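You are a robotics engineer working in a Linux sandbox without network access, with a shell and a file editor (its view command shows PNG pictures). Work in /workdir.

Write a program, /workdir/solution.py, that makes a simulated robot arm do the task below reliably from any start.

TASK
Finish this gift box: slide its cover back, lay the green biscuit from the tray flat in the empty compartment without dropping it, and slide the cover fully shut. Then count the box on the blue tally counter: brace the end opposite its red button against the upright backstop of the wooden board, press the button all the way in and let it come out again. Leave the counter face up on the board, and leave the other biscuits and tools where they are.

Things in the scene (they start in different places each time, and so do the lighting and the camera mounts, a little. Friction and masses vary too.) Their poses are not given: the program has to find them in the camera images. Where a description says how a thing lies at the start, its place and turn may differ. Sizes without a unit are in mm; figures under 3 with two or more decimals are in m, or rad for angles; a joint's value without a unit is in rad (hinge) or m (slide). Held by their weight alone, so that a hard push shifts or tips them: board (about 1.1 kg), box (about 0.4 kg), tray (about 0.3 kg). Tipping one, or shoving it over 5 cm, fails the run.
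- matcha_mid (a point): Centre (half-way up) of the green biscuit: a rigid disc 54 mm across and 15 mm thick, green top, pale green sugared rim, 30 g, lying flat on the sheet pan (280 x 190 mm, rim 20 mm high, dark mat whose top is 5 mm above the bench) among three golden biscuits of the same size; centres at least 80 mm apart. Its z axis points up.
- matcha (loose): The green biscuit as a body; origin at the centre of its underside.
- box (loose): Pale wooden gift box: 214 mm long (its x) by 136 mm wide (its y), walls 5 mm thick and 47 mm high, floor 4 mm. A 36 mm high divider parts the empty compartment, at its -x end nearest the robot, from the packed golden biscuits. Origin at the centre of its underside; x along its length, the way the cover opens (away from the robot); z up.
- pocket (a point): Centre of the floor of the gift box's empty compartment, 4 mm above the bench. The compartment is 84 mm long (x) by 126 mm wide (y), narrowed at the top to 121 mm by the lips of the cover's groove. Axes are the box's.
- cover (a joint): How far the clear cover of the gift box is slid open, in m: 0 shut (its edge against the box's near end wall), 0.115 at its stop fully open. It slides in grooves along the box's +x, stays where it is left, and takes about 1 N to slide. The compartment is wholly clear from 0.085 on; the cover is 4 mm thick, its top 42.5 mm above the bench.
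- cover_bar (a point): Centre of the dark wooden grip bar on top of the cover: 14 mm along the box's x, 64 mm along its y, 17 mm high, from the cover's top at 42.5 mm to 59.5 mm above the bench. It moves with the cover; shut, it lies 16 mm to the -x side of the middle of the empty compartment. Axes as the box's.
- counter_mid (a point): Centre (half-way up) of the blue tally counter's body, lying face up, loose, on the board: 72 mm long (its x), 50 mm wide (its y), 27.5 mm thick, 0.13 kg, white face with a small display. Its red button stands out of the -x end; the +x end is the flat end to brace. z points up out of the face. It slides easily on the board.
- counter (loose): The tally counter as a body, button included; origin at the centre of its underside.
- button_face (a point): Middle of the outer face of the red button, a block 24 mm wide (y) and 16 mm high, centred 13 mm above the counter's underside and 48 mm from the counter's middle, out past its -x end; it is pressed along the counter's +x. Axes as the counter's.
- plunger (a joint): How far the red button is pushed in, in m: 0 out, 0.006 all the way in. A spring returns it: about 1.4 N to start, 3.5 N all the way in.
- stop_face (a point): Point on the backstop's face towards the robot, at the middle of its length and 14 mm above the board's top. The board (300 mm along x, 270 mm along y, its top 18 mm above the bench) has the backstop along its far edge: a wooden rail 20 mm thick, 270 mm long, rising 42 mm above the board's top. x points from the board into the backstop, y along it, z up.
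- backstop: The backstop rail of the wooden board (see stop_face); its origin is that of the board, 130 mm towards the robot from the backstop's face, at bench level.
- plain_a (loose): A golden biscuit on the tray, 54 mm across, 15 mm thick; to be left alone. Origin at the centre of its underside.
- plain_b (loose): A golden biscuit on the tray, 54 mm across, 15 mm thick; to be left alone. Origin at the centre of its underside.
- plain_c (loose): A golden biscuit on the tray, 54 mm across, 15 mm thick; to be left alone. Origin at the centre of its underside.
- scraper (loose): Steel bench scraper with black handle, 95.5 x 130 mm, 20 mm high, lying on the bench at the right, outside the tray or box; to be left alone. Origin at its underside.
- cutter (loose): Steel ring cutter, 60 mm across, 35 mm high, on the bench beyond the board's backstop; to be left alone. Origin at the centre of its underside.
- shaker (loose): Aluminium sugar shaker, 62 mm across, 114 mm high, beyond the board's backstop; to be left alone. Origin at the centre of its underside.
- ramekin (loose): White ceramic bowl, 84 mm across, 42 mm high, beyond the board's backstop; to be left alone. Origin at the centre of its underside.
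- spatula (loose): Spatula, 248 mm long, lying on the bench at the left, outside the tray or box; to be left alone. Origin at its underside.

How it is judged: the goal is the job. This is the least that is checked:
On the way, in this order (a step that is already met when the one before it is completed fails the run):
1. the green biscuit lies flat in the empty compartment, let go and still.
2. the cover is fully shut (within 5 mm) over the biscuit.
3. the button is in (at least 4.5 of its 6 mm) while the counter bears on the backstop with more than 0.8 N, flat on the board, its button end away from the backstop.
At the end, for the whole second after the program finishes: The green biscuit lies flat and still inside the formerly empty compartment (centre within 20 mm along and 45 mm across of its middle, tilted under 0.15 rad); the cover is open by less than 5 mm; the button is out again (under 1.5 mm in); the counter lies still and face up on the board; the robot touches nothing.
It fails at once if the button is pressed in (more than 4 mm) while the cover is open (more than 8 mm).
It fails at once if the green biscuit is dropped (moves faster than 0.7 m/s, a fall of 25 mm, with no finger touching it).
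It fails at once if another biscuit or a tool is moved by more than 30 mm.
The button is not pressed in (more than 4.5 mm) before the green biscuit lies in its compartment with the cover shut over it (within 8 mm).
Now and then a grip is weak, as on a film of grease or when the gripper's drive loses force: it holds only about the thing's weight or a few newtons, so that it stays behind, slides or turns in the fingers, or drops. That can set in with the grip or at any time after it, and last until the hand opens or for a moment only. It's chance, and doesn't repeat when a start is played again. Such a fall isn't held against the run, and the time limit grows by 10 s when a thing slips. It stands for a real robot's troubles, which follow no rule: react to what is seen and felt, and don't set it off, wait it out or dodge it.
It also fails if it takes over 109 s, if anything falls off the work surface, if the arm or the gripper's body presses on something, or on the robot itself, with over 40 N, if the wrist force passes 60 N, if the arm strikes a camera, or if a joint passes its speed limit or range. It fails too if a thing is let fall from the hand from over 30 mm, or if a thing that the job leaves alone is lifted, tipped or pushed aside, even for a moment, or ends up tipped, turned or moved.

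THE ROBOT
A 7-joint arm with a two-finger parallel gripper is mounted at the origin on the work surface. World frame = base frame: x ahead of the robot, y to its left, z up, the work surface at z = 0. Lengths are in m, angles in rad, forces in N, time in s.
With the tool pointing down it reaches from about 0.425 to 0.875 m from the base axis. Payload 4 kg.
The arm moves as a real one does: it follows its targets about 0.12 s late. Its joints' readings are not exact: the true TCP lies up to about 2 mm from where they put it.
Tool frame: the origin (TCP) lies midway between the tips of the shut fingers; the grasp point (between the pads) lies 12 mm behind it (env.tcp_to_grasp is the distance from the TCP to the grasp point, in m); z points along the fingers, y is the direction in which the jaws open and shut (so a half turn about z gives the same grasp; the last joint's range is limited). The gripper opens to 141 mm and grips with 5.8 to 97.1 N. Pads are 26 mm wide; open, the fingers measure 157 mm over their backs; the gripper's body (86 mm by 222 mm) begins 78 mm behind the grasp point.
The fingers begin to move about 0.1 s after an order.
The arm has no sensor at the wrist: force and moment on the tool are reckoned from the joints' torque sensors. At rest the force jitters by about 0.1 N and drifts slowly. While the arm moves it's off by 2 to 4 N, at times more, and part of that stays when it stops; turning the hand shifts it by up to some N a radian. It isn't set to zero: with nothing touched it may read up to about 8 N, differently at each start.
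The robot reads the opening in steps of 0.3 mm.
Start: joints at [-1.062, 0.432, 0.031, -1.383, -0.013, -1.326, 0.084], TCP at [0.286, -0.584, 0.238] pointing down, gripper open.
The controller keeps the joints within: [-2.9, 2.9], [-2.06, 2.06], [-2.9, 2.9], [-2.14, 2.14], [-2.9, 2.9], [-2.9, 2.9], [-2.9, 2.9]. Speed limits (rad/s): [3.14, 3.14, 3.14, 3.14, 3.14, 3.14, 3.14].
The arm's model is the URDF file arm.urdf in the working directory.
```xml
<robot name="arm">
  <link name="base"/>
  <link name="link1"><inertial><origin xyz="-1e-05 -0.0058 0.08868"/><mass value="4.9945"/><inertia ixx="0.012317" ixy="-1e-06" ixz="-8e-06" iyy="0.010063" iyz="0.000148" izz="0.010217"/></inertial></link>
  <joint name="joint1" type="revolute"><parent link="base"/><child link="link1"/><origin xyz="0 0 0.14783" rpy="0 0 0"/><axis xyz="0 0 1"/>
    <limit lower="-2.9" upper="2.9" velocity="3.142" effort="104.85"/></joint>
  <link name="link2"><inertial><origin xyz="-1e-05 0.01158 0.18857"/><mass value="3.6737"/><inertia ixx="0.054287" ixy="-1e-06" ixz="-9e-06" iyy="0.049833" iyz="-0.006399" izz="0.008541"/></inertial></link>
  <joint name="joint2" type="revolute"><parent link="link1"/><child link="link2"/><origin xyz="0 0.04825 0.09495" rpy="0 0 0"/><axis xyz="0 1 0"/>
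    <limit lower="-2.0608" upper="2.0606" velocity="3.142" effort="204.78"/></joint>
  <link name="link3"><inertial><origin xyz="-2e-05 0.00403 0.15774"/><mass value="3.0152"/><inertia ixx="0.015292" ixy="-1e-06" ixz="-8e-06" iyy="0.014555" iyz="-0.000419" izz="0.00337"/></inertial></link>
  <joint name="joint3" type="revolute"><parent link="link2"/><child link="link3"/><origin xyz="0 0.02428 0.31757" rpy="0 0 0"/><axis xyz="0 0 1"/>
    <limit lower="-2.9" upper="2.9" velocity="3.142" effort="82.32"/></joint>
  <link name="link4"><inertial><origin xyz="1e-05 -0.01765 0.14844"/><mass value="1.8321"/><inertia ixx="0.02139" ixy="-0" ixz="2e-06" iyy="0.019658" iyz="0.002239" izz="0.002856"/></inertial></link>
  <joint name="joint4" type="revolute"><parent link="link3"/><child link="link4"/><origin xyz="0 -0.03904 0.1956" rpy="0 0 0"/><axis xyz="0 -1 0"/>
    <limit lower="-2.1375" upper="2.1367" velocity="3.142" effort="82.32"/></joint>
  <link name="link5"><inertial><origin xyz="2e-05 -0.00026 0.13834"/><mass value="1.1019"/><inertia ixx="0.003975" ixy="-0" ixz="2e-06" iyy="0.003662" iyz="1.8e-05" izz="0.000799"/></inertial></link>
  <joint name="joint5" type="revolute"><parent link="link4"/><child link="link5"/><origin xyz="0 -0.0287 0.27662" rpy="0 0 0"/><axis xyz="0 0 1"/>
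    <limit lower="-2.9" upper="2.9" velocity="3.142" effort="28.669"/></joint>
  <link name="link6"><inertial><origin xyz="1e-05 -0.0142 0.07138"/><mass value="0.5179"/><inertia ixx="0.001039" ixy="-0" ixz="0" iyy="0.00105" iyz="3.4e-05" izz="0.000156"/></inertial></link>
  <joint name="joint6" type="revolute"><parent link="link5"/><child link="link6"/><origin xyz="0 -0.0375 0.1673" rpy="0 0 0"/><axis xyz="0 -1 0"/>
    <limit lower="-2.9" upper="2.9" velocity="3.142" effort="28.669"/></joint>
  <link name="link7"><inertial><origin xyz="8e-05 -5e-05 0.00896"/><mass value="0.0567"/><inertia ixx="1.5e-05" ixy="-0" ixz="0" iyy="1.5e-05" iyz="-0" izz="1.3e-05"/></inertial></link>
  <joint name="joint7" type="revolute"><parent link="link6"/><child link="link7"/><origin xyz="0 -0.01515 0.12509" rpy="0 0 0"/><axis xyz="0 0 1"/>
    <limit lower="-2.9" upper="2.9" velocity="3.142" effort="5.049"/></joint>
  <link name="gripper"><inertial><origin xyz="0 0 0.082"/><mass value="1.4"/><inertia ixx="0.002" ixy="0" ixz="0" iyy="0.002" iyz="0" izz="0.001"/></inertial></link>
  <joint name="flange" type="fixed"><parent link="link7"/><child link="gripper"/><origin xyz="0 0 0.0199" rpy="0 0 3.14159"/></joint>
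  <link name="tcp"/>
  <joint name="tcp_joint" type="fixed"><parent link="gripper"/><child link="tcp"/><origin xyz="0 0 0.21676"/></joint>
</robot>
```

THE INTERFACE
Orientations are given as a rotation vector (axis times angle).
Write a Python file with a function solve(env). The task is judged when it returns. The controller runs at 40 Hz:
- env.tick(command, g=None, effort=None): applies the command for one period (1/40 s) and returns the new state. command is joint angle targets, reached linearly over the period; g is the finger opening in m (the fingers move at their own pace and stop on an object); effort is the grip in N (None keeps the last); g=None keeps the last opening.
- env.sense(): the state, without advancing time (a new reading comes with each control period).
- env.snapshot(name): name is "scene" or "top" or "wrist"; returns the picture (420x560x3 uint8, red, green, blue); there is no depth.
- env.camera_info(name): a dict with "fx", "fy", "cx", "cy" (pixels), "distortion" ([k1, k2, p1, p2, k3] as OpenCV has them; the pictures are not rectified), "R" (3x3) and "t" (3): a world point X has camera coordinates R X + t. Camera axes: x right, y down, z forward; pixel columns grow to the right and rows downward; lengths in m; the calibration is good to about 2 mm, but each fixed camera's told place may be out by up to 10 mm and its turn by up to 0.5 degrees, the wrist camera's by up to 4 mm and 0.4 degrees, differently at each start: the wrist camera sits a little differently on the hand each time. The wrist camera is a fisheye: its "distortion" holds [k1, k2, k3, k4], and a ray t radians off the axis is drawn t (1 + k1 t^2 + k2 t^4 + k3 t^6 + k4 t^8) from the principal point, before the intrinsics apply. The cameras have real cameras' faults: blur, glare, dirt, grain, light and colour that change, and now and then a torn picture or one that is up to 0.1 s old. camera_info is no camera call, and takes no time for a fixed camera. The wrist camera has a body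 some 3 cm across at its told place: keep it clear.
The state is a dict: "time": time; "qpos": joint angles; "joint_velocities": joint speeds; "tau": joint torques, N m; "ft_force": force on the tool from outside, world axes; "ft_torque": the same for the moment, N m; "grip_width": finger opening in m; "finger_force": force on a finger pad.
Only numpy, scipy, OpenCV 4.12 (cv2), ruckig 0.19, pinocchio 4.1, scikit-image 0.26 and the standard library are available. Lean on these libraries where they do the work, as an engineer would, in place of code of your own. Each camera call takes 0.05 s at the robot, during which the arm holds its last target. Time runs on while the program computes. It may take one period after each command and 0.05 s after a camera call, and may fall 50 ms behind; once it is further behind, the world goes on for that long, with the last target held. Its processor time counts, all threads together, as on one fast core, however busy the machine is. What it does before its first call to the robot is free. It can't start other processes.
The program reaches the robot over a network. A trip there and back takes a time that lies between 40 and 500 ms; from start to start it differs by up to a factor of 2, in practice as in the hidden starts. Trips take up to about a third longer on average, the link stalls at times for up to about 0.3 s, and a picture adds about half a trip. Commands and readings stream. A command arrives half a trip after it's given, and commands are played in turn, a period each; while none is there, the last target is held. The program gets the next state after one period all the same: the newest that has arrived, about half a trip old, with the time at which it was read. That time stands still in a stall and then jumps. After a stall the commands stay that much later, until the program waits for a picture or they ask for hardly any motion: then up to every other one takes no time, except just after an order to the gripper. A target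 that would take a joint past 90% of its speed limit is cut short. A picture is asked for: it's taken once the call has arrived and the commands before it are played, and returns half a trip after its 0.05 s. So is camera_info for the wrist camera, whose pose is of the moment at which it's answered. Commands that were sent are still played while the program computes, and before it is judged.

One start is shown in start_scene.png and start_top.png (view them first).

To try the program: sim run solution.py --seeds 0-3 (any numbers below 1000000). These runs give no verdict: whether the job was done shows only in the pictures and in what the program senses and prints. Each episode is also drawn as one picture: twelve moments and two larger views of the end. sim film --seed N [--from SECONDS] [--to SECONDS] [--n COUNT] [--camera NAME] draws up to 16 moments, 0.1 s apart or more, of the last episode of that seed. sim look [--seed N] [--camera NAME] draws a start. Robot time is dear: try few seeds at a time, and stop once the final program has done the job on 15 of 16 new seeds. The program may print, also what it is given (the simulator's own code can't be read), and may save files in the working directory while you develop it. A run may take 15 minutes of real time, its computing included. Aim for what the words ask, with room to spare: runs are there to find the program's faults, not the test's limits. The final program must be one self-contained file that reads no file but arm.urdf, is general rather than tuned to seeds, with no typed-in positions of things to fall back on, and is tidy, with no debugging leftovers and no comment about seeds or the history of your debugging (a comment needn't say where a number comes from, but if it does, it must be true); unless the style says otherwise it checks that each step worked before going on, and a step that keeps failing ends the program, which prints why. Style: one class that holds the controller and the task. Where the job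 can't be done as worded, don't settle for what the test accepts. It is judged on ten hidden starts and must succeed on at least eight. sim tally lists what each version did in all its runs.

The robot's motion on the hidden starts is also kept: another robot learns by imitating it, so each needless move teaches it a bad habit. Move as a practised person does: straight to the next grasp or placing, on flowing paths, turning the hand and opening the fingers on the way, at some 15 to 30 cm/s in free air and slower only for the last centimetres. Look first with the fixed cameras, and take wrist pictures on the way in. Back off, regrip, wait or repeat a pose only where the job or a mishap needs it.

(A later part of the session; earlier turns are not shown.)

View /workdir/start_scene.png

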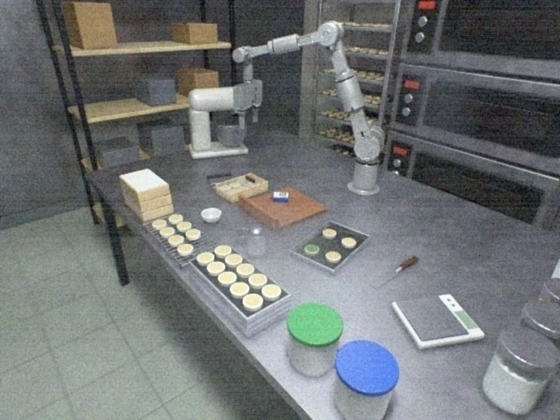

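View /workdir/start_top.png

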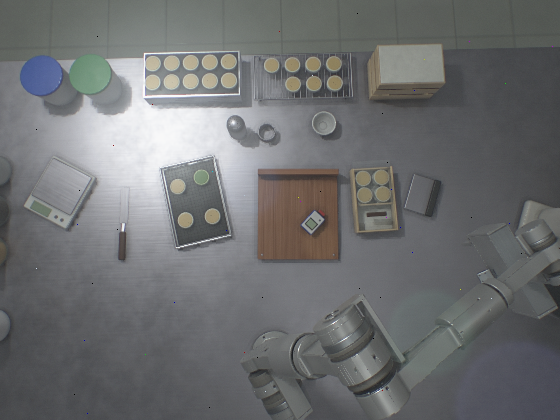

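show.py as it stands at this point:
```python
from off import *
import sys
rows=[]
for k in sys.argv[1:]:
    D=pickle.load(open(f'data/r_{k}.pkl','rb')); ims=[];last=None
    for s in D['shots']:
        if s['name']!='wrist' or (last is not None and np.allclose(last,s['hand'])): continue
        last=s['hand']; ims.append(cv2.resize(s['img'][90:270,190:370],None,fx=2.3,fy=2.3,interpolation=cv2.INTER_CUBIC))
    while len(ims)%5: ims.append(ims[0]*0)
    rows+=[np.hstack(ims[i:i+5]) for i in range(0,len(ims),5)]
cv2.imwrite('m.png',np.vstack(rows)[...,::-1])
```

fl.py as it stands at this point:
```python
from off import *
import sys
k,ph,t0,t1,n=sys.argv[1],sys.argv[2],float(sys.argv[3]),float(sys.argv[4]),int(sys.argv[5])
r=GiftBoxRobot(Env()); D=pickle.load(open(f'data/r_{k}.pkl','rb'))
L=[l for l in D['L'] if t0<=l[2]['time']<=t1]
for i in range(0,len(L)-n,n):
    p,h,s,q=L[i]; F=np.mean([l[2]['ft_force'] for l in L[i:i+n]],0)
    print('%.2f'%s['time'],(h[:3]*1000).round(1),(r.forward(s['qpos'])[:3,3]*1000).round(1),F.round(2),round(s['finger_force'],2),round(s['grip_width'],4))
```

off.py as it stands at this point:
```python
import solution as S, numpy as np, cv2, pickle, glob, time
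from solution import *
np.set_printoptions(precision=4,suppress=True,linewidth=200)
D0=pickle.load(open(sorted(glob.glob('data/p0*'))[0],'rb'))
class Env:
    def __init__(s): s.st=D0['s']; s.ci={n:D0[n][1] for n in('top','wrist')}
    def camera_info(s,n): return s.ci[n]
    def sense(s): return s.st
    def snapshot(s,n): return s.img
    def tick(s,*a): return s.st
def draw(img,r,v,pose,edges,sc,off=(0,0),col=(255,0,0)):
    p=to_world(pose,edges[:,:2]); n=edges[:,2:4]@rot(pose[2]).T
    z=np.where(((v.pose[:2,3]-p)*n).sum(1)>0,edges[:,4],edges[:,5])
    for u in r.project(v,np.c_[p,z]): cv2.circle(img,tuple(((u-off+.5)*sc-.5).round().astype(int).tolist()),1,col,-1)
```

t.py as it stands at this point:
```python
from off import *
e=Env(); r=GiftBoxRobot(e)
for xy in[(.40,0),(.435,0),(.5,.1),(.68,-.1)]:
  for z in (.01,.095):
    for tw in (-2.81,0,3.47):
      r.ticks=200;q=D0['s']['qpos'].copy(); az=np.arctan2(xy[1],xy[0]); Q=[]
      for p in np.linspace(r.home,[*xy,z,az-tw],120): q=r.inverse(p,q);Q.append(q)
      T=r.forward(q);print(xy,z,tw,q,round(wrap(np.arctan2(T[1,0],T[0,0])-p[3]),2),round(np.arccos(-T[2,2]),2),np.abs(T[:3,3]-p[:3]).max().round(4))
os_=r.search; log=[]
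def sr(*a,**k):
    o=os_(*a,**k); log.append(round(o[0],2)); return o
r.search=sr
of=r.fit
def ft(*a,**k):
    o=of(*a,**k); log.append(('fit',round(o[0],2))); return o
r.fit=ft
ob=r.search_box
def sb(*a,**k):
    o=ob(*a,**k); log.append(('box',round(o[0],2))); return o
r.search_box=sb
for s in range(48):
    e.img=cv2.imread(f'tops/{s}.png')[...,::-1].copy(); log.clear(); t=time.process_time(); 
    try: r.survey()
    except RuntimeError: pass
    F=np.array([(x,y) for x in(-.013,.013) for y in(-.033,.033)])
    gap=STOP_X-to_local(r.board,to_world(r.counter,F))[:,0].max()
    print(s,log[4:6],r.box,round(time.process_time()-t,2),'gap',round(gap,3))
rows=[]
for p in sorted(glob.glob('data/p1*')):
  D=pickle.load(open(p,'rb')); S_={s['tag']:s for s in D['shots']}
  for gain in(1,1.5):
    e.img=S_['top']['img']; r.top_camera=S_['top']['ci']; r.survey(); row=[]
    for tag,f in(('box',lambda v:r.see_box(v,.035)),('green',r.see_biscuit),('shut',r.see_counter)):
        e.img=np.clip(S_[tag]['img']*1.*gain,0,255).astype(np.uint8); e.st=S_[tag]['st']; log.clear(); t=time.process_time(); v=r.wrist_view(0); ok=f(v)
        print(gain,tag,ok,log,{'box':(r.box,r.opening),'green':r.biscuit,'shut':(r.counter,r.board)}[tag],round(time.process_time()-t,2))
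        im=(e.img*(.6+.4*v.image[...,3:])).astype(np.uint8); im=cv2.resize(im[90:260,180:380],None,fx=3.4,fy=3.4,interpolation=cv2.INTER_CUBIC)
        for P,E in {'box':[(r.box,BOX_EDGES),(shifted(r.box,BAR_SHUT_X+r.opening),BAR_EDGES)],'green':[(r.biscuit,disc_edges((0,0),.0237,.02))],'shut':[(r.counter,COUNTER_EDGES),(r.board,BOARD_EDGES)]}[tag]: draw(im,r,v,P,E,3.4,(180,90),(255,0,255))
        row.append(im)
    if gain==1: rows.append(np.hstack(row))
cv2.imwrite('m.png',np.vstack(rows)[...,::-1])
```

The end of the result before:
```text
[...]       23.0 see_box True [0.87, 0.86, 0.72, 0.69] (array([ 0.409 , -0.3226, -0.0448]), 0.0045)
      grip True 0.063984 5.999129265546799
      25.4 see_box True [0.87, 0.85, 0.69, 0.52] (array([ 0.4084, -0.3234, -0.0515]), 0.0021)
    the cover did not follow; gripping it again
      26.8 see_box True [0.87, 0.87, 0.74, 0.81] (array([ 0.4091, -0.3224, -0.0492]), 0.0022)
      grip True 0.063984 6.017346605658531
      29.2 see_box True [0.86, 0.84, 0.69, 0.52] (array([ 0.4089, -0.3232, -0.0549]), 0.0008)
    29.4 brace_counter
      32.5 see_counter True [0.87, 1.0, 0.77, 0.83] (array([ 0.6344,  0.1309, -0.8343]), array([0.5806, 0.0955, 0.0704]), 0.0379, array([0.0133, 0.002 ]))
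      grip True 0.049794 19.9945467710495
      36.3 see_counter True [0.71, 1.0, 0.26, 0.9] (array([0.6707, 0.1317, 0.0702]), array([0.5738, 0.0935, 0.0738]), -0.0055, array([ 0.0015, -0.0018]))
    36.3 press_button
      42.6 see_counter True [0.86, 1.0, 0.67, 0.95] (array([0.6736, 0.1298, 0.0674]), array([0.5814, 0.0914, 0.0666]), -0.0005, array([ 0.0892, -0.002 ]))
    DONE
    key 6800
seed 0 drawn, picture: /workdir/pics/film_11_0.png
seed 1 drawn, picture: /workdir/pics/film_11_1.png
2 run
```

```bash
cd /workdir; python show.py 0976 6800; python fl.py 6800 x 3.9 6.8 4; echo; python fl.py 6800 x 19.3 22 4; echo; python fl.py 6800 x 36.3 41.5 4; echo;  python fl.py 0976 x 36.5 42 4
```

View /workdir/m.png

```text
3.90 [ 350. -318.   53.] [ 351.9 -320.5   57.2] [1.96 0.2  0.31] 0.0 0.082
4.00 [ 350. -318.   53.] [ 351.1 -319.9   54.7] [ 0.8   0.58 -1.39] 0.0 0.082
4.10 [ 350. -318.   53.] [ 350.5 -319.4   53.7] [ 1.58  0.79 -1.82] 0.0 0.082
4.19 [ 350. -318.   53.] [ 350.1 -319.1   53.4] [ 1.5  -0.03 -1.71] 0.0 0.0764
4.30 [ 350. -318.   53.] [ 350.  -318.9   53.3] [ 0.98  0.73 -0.85] 6.0 0.064
4.40 [ 350.  -318.    52.9] [ 350.  -318.9   53.3] [ 1.03  0.28 -0.84] 6.0 0.064
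4.47 [ 350.  -318.    52.5] [ 350.  -318.9   53.3] [ 1.29 -0.   -0.78] 6.0 0.064
4.60 [ 350.2 -318.    51.6] [ 350.  -318.9   53.3] [ 1.39 -0.18  0.4 ] 6.0 0.064
4.70 [ 352.9 -318.1   50.7] [ 350.  -318.9   53.2] [0.79 0.66 5.75] 6.01 0.064
4.78 [ 360.  -318.4   50. ] [ 350.  -318.9   53.1] [ 1.17  0.48 10.22] 6.01 0.064
4.88 [ 369.5 -318.8   49.5] [ 350.  -318.9   52. ] [-0.54 -1.24 10.17] 6.01 0.064
4.99 [ 379.3 -319.2   49. ] [ 351.3 -318.9   50.9] [-0.85 -0.22  9.61] 6.01 0.064
5.09 [ 389.1 -319.6   48.5] [ 359.6 -319.1   50.1] [ 0.03  0.24 10.24] 6.01 0.064
5.19 [ 398.9 -320.1   48. ] [ 369.5 -319.4   49.6] [-0.34  0.22  9.46] 6.01 0.064
5.30 [ 408.6 -320.5   47.5] [ 380.3 -319.6   49. ] [-0.69 -0.4   9.74] 6.01 0.064
5.39 [ 418.3 -320.9   47. ] [ 389.4 -319.9   48.5] [-0.34 -0.51  9.62] 6.01 0.064
5.50 [ 426.1 -321.2   46.6] [ 399.9 -320.2   47.9] [0.11 0.4  9.35] 6.01 0.064
5.60 [ 430.7 -321.4   46.3] [ 409.6 -320.4   47.4] [-1.18  1.07  9.67] 6.01 0.064
5.70 [ 433.  -321.5   46.1] [ 418.4 -320.6   46.9] [ 0.25  0.12 10.  ] 6.01 0.064
5.80 [ 434.  -321.6   46. ] [ 425.  -320.8   46.6] [ 0.21 -0.31  9.15] 6.01 0.064
5.90 [ 434.2 -321.6   46. ] [ 428.7 -320.9   46.4] [-1.22  1.21  9.6 ] 6.01 0.064
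5.99 [ 434.2 -321.6   46. ] [ 430.3 -320.9   46.3] [-0.97  0.48  9.97] 6.01 0.064
6.09 [ 434.2 -321.6   46. ] [ 431.  -321.    46.3] [-0.95  0.82  9.87] 6.01 0.064
6.49 [ 434.2 -321.6   46. ] [ 431.2 -321.    46.3] [-1.09  0.81  9.77] 6.01 0.064
6.58 [ 434.2 -321.6   46.1] [ 431.2 -321.    46.3] [-0.08  0.99  4.17] 6.01 0.064
6.69 [ 434.2 -321.6   48.6] [ 431.7 -321.    45.3] [ 0.57  0.52 -0.63] 0.0 0.0697

19.32 [ 430.8 -323.5   53. ] [ 430.9 -324.1   53.1] [ 3.51  0.45 -1.05] 0.0 0.0753
19.41 [ 430.8 -323.5   53. ] [ 430.1 -322.6   53. ] [ 1.33 -1.78 -0.95] 6.08 0.064
19.51 [ 430.8 -323.5   52.9] [ 430.2 -322.5   53. ] [ 1.49 -1.61 -0.55] 6.0 0.064
19.61 [ 430.8 -323.5   52.5] [ 430.2 -322.5   53. ] [ 0.73 -0.92  0.66] 6.0 0.064
19.71 [ 430.6 -323.5   51.6] [ 430.2 -322.5   53. ] [ 0.28 -0.69  1.57] 6.0 0.064
19.82 [ 427.9 -323.3   50.7] [ 430.6 -322.5   52.9] [ 0.37 -0.61  4.37] 6.01 0.064
19.91 [ 420.8 -323.    50.1] [ 431.4 -322.5   52.8] [1.37 0.21 8.29] 6.01 0.064
20.02 [ 411.2 -322.5   49.7] [ 431.6 -322.5   52.1] [3.03 0.67 9.18] 6.02 0.064
20.12 [ 401.4 -322.    49.2] [ 427.8 -322.5   49.9] [4.14 1.46 9.57] 6.02 0.064
20.22 [ 391.6 -321.5   48.8] [ 420.5 -322.3   49. ] [3.59 0.6  8.88] 6.03 0.064
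20.32 [ 381.8 -321.    48.4] [ 410.9 -322.1   48.6] [3.97 1.3  9.17] 6.03 0.064
20.42 [ 372.  -320.5   48. ] [ 401.2 -321.8   48.2] [ 4.27 -0.33  9.37] 6.03 0.064
20.51 [ 362.2 -320.    47.6] [ 392.2 -321.6   47.9] [ 4.4  -0.27 10.17] 6.03 0.064
20.62 [ 352.4 -319.5   47.1] [ 381.6 -321.3   47.5] [ 3.28 -0.91 10.38] 6.03 0.064
20.72 [ 343.4 -319.1   46.7] [ 371.7 -321.1   47.2] [ 3.24 -0.63 10.05] 6.03 0.064
20.82 [ 337.2 -318.8   46.4] [ 361.9 -320.8   46.8] [ 3.66 -0.59  8.35] 6.03 0.064
20.91 [ 333.9 -318.6   46.2] [ 353.1 -320.6   46.5] [3.5  0.18 9.79] 6.03 0.064
21.02 [ 332.2 -318.5   46. ] [ 344.5 -320.4   46.2] [ 3.02 -1.45  9.76] 6.03 0.064
21.09 [ 331.8 -318.5   46. ] [ 340.4 -320.3   46. ] [ 4.03 -1.02  9.3 ] 6.03 0.064
21.21 [ 331.7 -318.5   46. ] [ 337.  -320.2   45.7] [ 3.92 -0.07  9.94] 6.03 0.064
21.31 [ 331.7 -318.5   46. ] [ 335.9 -320.2   45.7] [ 3.38  0.26 10.58] 6.03 0.064
21.68 [ 331.7 -318.5   46. ] [ 335.7 -320.2   45.7] [ 3.23 -0.07 10.71] 6.03 0.064
21.78 [ 331.7 -318.5   46. ] [ 335.7 -320.2   45.7] [ 3.29 -0.07 10.71] 6.03 0.064
21.86 [ 331.7 -318.5   46. ] [ 335.7 -320.2   45.6] [ 1.36 -0.78 -0.8 ] 0.22 0.0642

36.33 [669.1 133.3  30. ] [669.1 132.6  30.1] [ 0.2   0.44 -0.08] 0.0 0.066
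36.46 [667.6 133.2  29.9] [669.2 132.9  30.1] [ 0.45  0.2  -0.63] 0.0 0.066
36.56 [660.3 132.4  29.4] [669.2 133.1  30.1] [ 0.82  0.01 -0.93] 0.0 0.066
36.64 [647.3 130.9  28.6] [669.7 133.3  30.1] [ 1.68  0.36 -0.39] 0.0 0.066
36.76 [633.2 129.3  27.7] [664.8 131.7  27.3] [ 2.83 -0.16 -1.73] 0.0 0.066
36.85 [621.4 128.1  27.2] [654.9 129.2  26.7] [ 2.27 -0.35 -0.63] 0.0 0.066
36.96 [612.7 127.4  27. ] [640.2 128.9  26.1] [ 2.14  0.1  -0.67] 0.0 0.066
37.06 [605.5 126.8  27. ] [627.  128.7  25.7] [ 1.31  0.94 -1.23] 0.0 0.066
37.16 [600.1 126.4  27. ] [615.4 129.3  25.6] [ 2.    0.16 -1.98] 0.0 0.0583
37.26 [598.1 126.3  27. ] [607.8 130.   26.1] [ 2.27  0.71 -1.29] 0.0 0.0449
37.36 [597.9 126.3  27. ] [602.1 127.8  26.6] [ 2.2   0.99 -1.85] 0.0 0.0307
37.45 [597.9 126.3  27. ] [599.1 127.2  26.9] [ 2.51  0.65 -1.1 ] 0.0 0.0178
37.55 [597.9 126.3  27. ] [598.2 126.6  27.1] [ 2.25  0.45 -1.44] 0.0 0.0041
37.66 [598.  126.3  27. ] [598.1 126.2  27.1] [ 2.32  0.61 -1.69] 0.0 0.0005
37.76 [598.8 126.4  27. ] [598.1 126.2  27.1] [ 2.35  0.63 -1.59] 0.0 0.0005
37.86 [600.8 126.5  27. ] [598.1 126.2  27.1] [ 2.3   0.92 -1.63] 0.0 0.0005
37.96 [603.3 126.7  27. ] [598.  126.3  27. ] [ 1.99  1.04 -1.91] 0.0 0.0005
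38.05 [604.9 126.8  27. ] [598.5 126.6  27.3] [ 1.88  0.54 -1.39] 0.0 0.0005
38.16 [605.5 126.8  27. ] [602.1 126.8  28.8] [ 1.81  0.55 -1.32] 0.0 0.0005
38.25 [605.9 126.9  27. ] [604.8 126.6  28.6] [ 3.12 -0.34 -1.59] 0.0 0.0005
38.35 [606.3 126.9  27. ] [606.5 126.5  28.1] [ 2.4  -1.53 -1.49] 0.0 0.0005
38.44 [606.7 126.9  27. ] [606.4 126.4  27.6] [ 1.79 -1.02 -1.35] 0.0 0.0005
38.56 [607.1 127.   27. ] [606.6 126.5  27.2] [ 1.74 -0.19 -1.3 ] 0.0 0.0005
38.64 [607.5 127.   27. ] [606.8 126.7  27.1] [ 1.98  0.11 -0.6 ] 0.0 0.0005
38.76 [607.9 127.   27. ] [607.1 126.9  27. ] [ 1.85  0.36 -0.42] 0.0 0.0005
38.86 [608.3 127.1  27. ] [607.4 127.   27. ] [ 1.83  0.23 -0.78] 0.0 0.0005
38.96 [608.7 127.1  27. ] [607.8 127.1  27. ] [ 1.97  0.02 -0.49] 0.0 0.0005
39.06 [609.1 127.1  27. ] [608.1 127.1  27. ] [ 1.77  0.56 -0.3 ] 0.0 0.0005
39.14 [609.5 127.1  27. ] [608.5 127.2  27. ] [ 1.49  0.93 -0.24] 0.0 0.0005
39.24 [609.9 127.2  27. ] [608.8 127.2  27. ] [ 1.34  0.8  -0.69] 0.0 0.0005
39.36 [610.3 127.2  27. ] [609.3 127.2  27. ] [ 1.18  0.51 -0.79] 0.0 0.0005
39.45 [610.7 127.2  27. ] [609.7 127.3  27. ] [ 0.5   0.63 -0.72] 0.0 0.0005
39.56 [611.1 127.3  27. ] [610.1 127.3  27. ] [ 0.99  0.8  -0.55] 0.0 0.0005
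39.65 [611.4 127.3  27. ] [610.4 127.3  27. ] [ 0.73  0.96 -0.64] 0.0 0.0005
39.76 [611.8 127.3  27. ] [610.9 127.3  27. ] [ 0.75  1.03 -1.48] 0.0 0.0005
39.85 [612.2 127.3  27. ] [611.2 127.4  27. ] [ 0.05  0.7  -1.63] 0.0 0.0005
39.85 [612.6 127.4  27. ] [611.2 127.4  27. ] [ 0.15  0.5  -1.32] 0.0 0.0005
40.06 [613.  127.4  27. ] [611.6 127.4  26.9] [ 0.24  0.29 -1.11] 0.05 0.0005
40.16 [613.3 127.4  27. ] [611.6 127.4  27. ] [ 0.11  0.43 -0.79] 0.08 0.0005
40.26 [613.4 127.4  27. ] [611.6 127.4  27. ] [-0.28  0.45 -1.29] 0.09 0.0005
40.36 [613.4 127.4  27. ] [611.6 127.5  26.9] [-0.53  1.03 -0.7 ] 0.21 0.0005
40.45 [613.4 127.4  27. ] [612.1 127.6  26.9] [-0.15  0.94 -0.68] 0.21 0.0005
40.56 [613.4 127.4  27. ] [612.4 127.6  26.9] [ 0.23  0.78 -0.6 ] 0.2 0.0005
40.66 [613.4 127.4  27. ] [612.5 127.6  26.9] [ 0.31  0.84 -0.77] 0.22 0.0005
40.74 [613.4 127.4  27. ] [612.8 127.6  26.9] [ 0.3   0.98 -1.34] 0.2 0.0005
41.11 [613.4 127.4  27. ] [613.2 127.5  26.9] [ 1.09  0.84 -1.14] 0.18 0.0005
41.21 [612.9 127.4  27. ] [613.3 127.5  26.9] [ 1.07  0.88 -0.98] 0.18 0.0005
41.31 [610.5 127.2  27. ] [613.3 127.5  26.9] [ 0.95  0.91 -0.86] 0.18 0.0005
41.41 [606.2 126.9  27. ] [613.5 127.5  26.9] [-0.2   0.99 -0.11] 0.18 0.0005

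36.52 [599.5  -9.3  27. ] [601.   -8.2  26.7] [-2.1   2.03 -4.41] 0.0 0.0201
36.62 [599.5  -9.3  27. ] [599.8  -8.5  26.9] [-2.93  2.26 -4.59] 0.0 0.0059
36.72 [600.   -9.4  27. ] [599.6  -8.9  26.9] [-3.07  2.11 -4.78] 0.0 0.0008
36.82 [601.7  -9.6  27. ] [599.5  -8.9  26.9] [-2.74  2.13 -4.56] 0.0 0.0005
36.92 [604.2  -9.8  27. ] [599.5  -8.9  26.9] [-2.5   2.27 -4.59] 0.0 0.0005
37.02 [606.1 -10.1  27. ] [599.5  -8.9  26.9] [-2.57  2.16 -4.91] 0.0 0.0005
37.12 [606.9 -10.1  27. ] [600.1  -9.2  27.2] [-2.63  1.11 -4.22] 0.0 0.0005
37.22 [607.3 -10.2  27. ] [603.   -9.6  28.6] [-2.92  0.65 -4.49] 0.0 0.0005
37.32 [607.7 -10.2  27. ] [605.9 -10.3  28.6] [-2.83  0.83 -4.61] 0.0 0.0005
37.42 [608.1 -10.3  27. ] [607.9 -10.7  28.1] [-2.1   1.33 -4.27] 0.0 0.0005
37.52 [608.5 -10.3  27. ] [607.8 -10.7  27.6] [-2.46  1.14 -4.39] 0.0 0.0005
37.61 [608.9 -10.4  27. ] [607.9 -10.6  27.3] [-2.74  0.56 -4.52] 0.0 0.0005
37.68 [609.3 -10.4  27. ] [608.1 -10.5  27.1] [-3.32  0.52 -3.94] 0.0 0.0005
37.80 [609.7 -10.5  27. ] [608.5 -10.4  27. ] [-3.22  0.89 -3.91] 0.0 0.0005
37.91 [610.1 -10.5  27. ] [608.8 -10.4  27. ] [-3.3   1.38 -4.47] 0.0 0.0005
38.02 [610.5 -10.5  27. ] [609.2 -10.4  27. ] [-3.57  1.67 -4.51] 0.0 0.0005
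38.11 [610.9 -10.6  27. ] [609.6 -10.4  27. ] [-3.08  0.76 -4.79] 0.0 0.0005
38.22 [611.3 -10.6  27. ] [610.  -10.4  27. ] [-2.14  0.26 -4.78] 0.0 0.0005
38.31 [611.7 -10.7  27. ] [610.3 -10.4  27. ] [-1.72  0.91 -4.67] 0.0 0.0005
38.42 [612.1 -10.7  27. ] [610.8 -10.5  27. ] [-1.92  0.85 -4.6 ] 0.0 0.0005
38.52 [612.5 -10.8  27. ] [611.2 -10.5  27. ] [-2.07  1.32 -4.74] 0.0 0.0005
38.61 [612.9 -10.8  27. ] [611.5 -10.5  27. ] [-2.58  1.68 -5.22] 0.0 0.0005
38.71 [613.3 -10.8  27. ] [611.9 -10.6  27. ] [-2.31  1.75 -5.14] 0.0 0.0005
38.80 [613.7 -10.9  27. ] [612.2 -10.6  27. ] [-2.42  1.35 -5.39] 0.0 0.0005
38.91 [614.1 -10.9  27. ] [612.7 -10.7  27. ] [-2.06  2.19 -5.49] 0.0 0.0005
39.01 [614.5 -11.   27. ] [613.1 -10.7  27. ] [-2.76  2.7  -4.9 ] 0.0 0.0005
39.11 [614.9 -11.   27. ] [613.4 -10.8  27. ] [-3.09  3.56 -4.82] 0.0 0.0005
39.19 [615.3 -11.1  27. ] [613.8 -10.8  27. ] [-3.31  2.98 -5.  ] 0.0 0.0005
39.29 [615.6 -11.1  27. ] [614.2 -10.8  27. ] [-3.34  2.71 -4.93] 0.0 0.0005
39.42 [616.  -11.2  27. ] [614.2 -10.8  26.9] [-3.25  2.57 -4.73] 0.06 0.0005
39.52 [616.4 -11.2  27. ] [614.2 -10.8  27. ] [-3.27  2.83 -4.81] 0.09 0.0005
39.62 [616.8 -11.2  27. ] [614.2 -10.7  26.9] [-4.36  3.14 -3.58] 0.1 0.0005
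39.72 [617.2 -11.3  27. ] [614.5 -10.7  26.9] [-4.41  2.82 -3.25] 0.75 0.0005
39.78 [617.6 -11.3  27. ] [614.8 -10.8  26.9] [-4.74  2.99 -3.06] 0.82 0.0005
39.92 [618.  -11.4  27. ] [615.6 -10.9  26.9] [-4.83  3.18 -3.47] 0.96 0.0005
40.02 [618.4 -11.4  27. ] [616.2 -10.9  26.9] [-4.97  2.72 -4.27] 1.06 0.0005
40.12 [618.8 -11.5  27. ] [616.8 -11.   26.9] [-5.65  2.54 -4.16] 1.16 0.0005
40.22 [619.2 -11.5  27. ] [617.4 -11.1  26.9] [-5.61  1.9  -3.91] 1.26 0.0005
40.31 [619.6 -11.5  27. ] [617.9 -11.1  26.9] [-5.76  2.31 -3.92] 1.31 0.0005
40.39 [620.  -11.6  27. ] [618.4 -11.2  26.9] [-5.75  2.96 -3.79] 1.18 0.0005
40.50 [620.4 -11.6  27. ] [619.2 -11.4  26.9] [-5.43  3.13 -3.98] 1.04 0.0005
40.62 [620.6 -11.7  27. ] [619.6 -11.5  26.9] [-5.19  3.61 -3.59] 1.08 0.0005
40.72 [620.7 -11.7  27. ] [619.9 -11.5  26.9] [-5.9   3.52 -3.67] 1.13 0.0005
40.79 [620.7 -11.7  27. ] [620.1 -11.5  26.9] [-6.25  3.78 -3.94] 1.17 0.0005
40.90 [620.7 -11.7  27. ] [620.4 -11.5  26.9] [-6.87  3.61 -3.53] 1.22 0.0005
41.02 [620.7 -11.7  27. ] [620.6 -11.6  26.9] [-6.77  3.45 -3.59] 1.25 0.0005
41.12 [620.7 -11.7  27. ] [620.7 -11.6  26.9] [-6.    3.23 -4.14] 1.12 0.0005
41.22 [620.7 -11.7  27. ] [620.8 -11.6  26.9] [-5.6   3.15 -4.64] 0.98 0.0005
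41.67 [620.7 -11.7  27. ] [620.8 -11.6  26.9] [-5.62  3.26 -4.68] 0.98 0.0005
41.79 [619.8 -11.6  27. ] [620.8 -11.6  26.9] [-5.62  3.2  -4.65] 0.98 0.0005
41.90 [616.8 -11.2  27. ] [620.8 -11.6  26.9] [-5.56  3.17 -4.6 ] 0.98 0.0005
```

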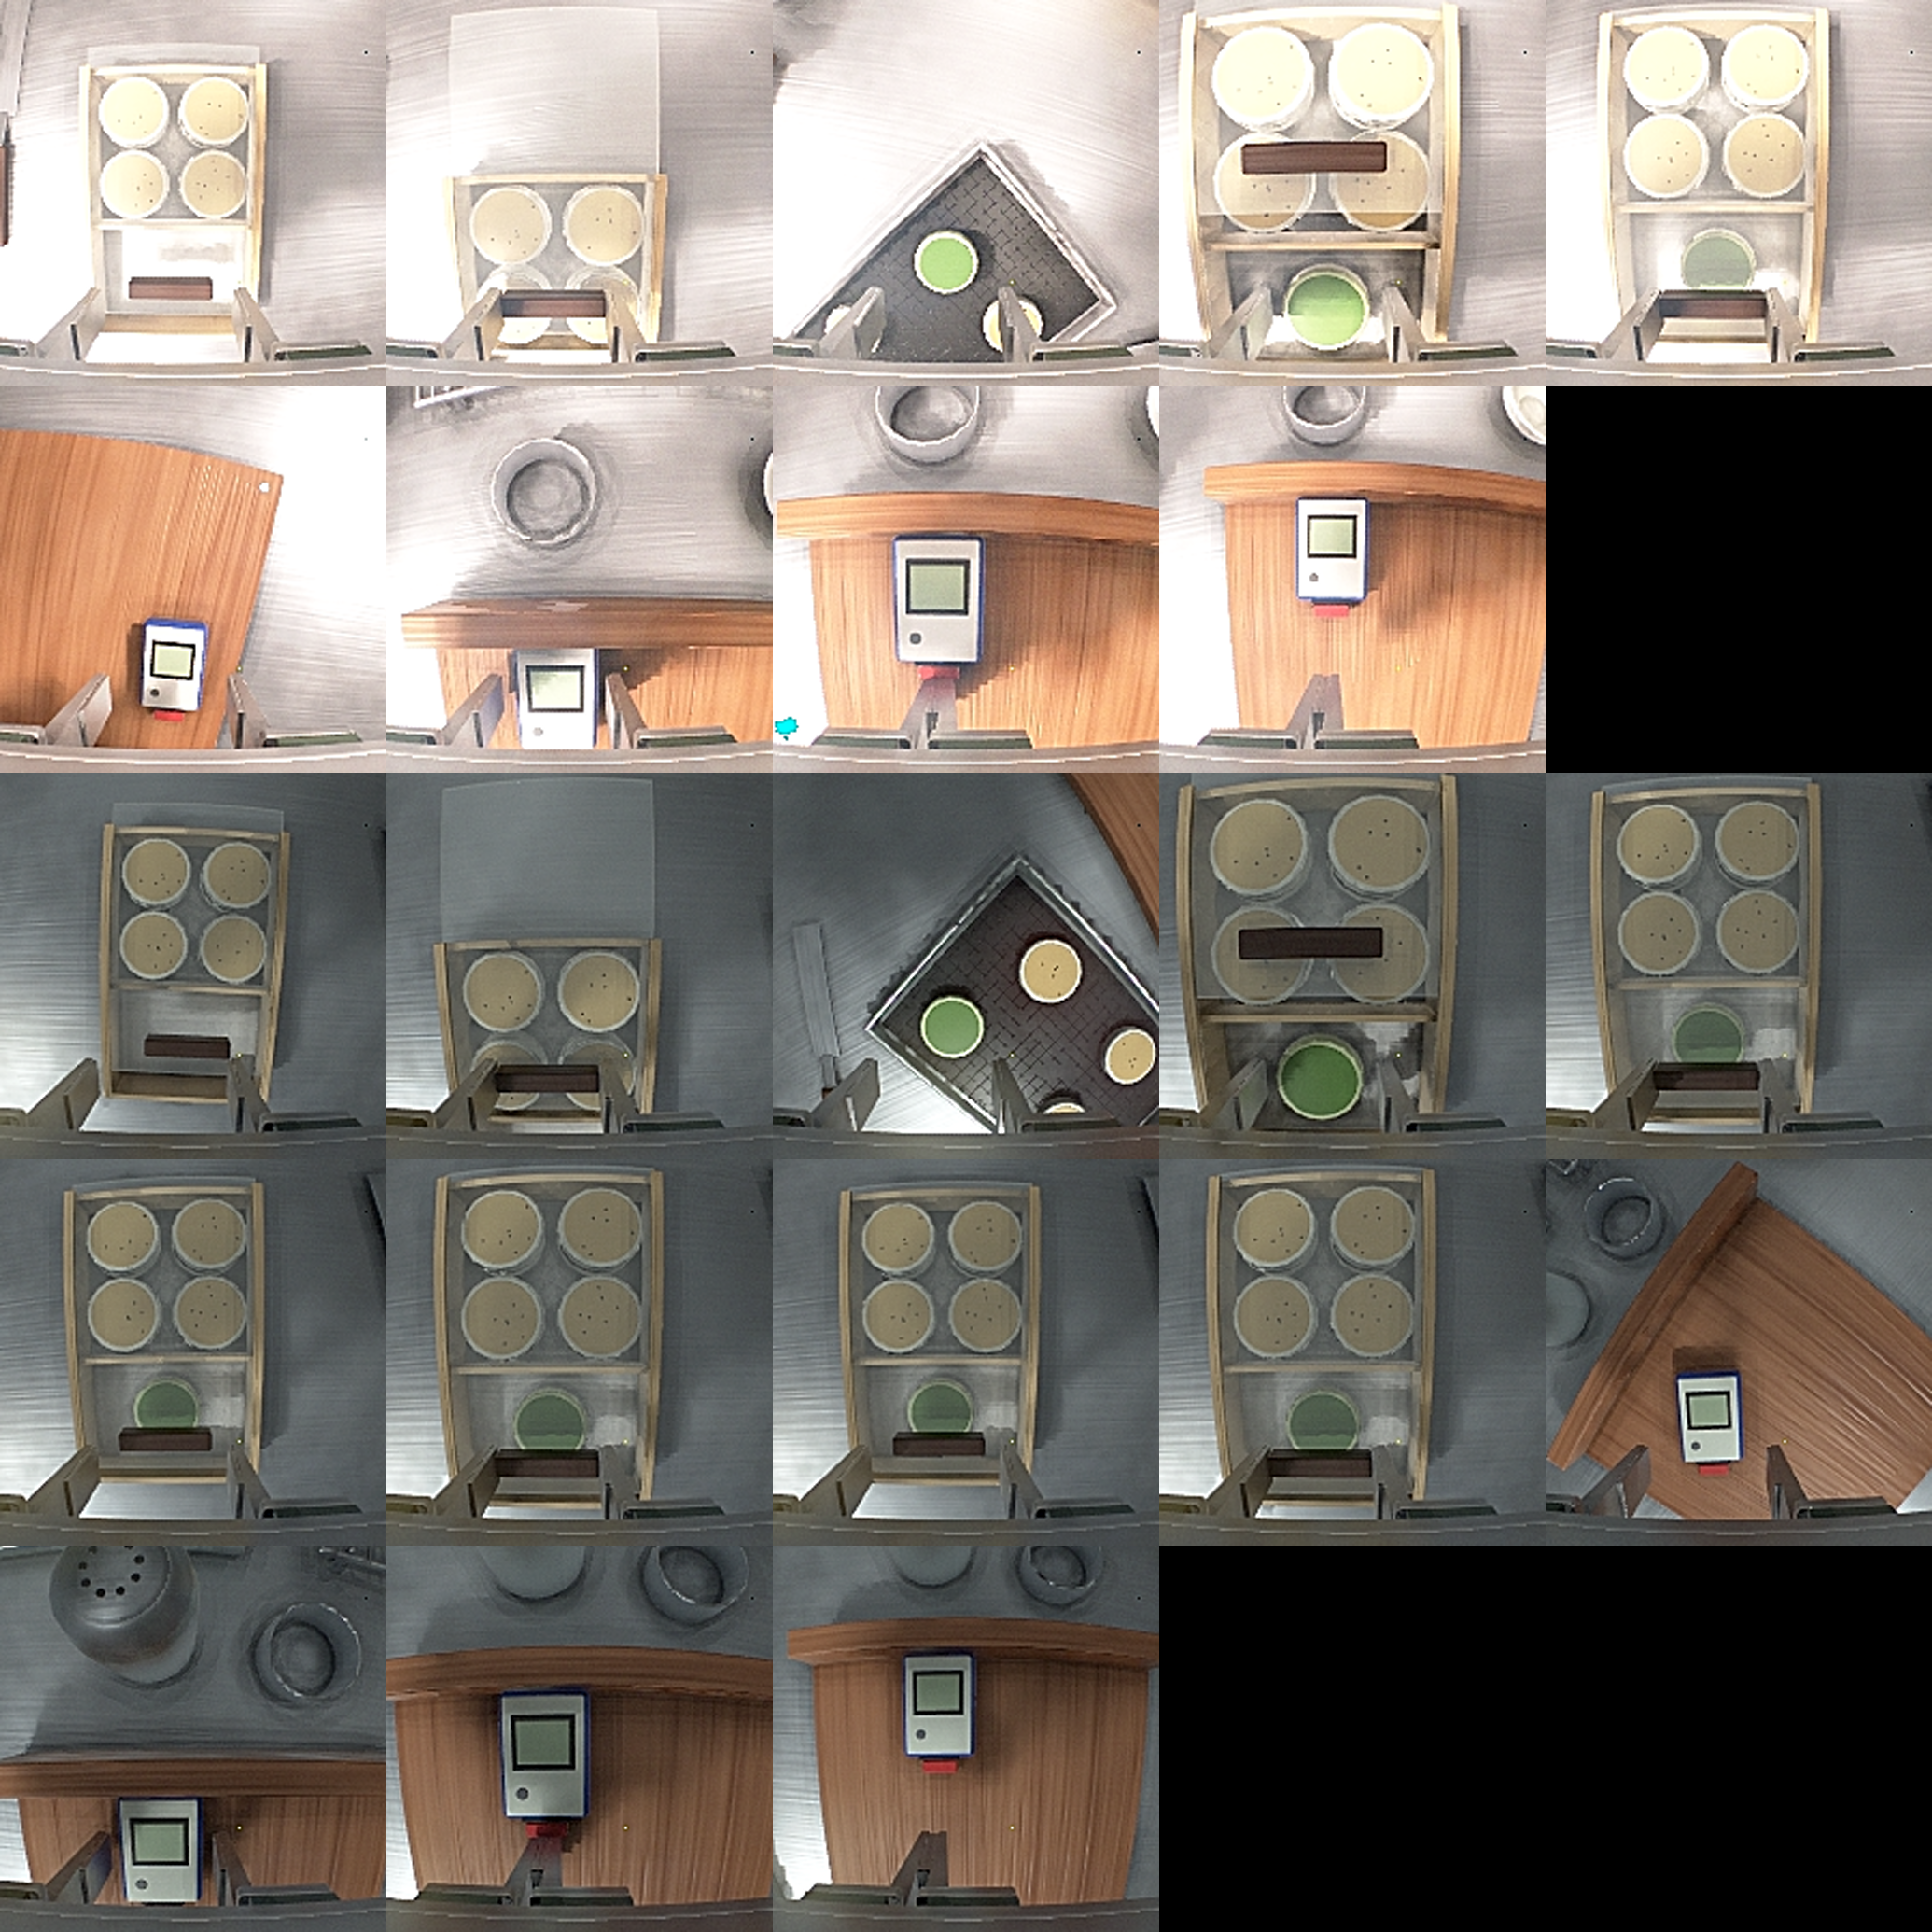

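```bash
cd /workdir; for s in $(seq 48 119); do p=$(sim look --seed $s --camera top | awk '{print $2}'); mv $p tops/$s.png; done; cat > t2.py <<'E'
from off import *
e=Env(); r=GiftBoxRobot(e); out=[]
for s in range(120):
    e.img=cv2.imread(f'tops/{s}.png')[...,::-1].copy()
    try: r.survey()
    except RuntimeError as x: print(s,x)
    v=r.top_view(); sh,b=r.fit(v,r.board,BOARD_EDGES,warm,(.012,.008,.005))
    g=grid((.07,.2),.001)+(.19,0)
    im=r.sample(v,to_world(b,g),.038,lambda *c:np.dstack(c))[0]; im=np.clip(im*130/np.median(im),0,255).astype(np.uint8)
    im[30,::4]=(0,255,0); im[50,::8]=(255,0,255); im=im[::-1,::-1].copy(); cv2.putText(im,str(s),(2,14),0,.5,(0,255,255))
    out.append((b[0],im))
out.sort(key=lambda o:-o[0]); ims=[o[1] for o in out[:50]]
cv2.imwrite('m.png',np.vstack([np.hstack(ims[i:i+5]) for i in range(0,50,5)])[...,::-1])
E
python t2.py
```

View /workdir/m.png

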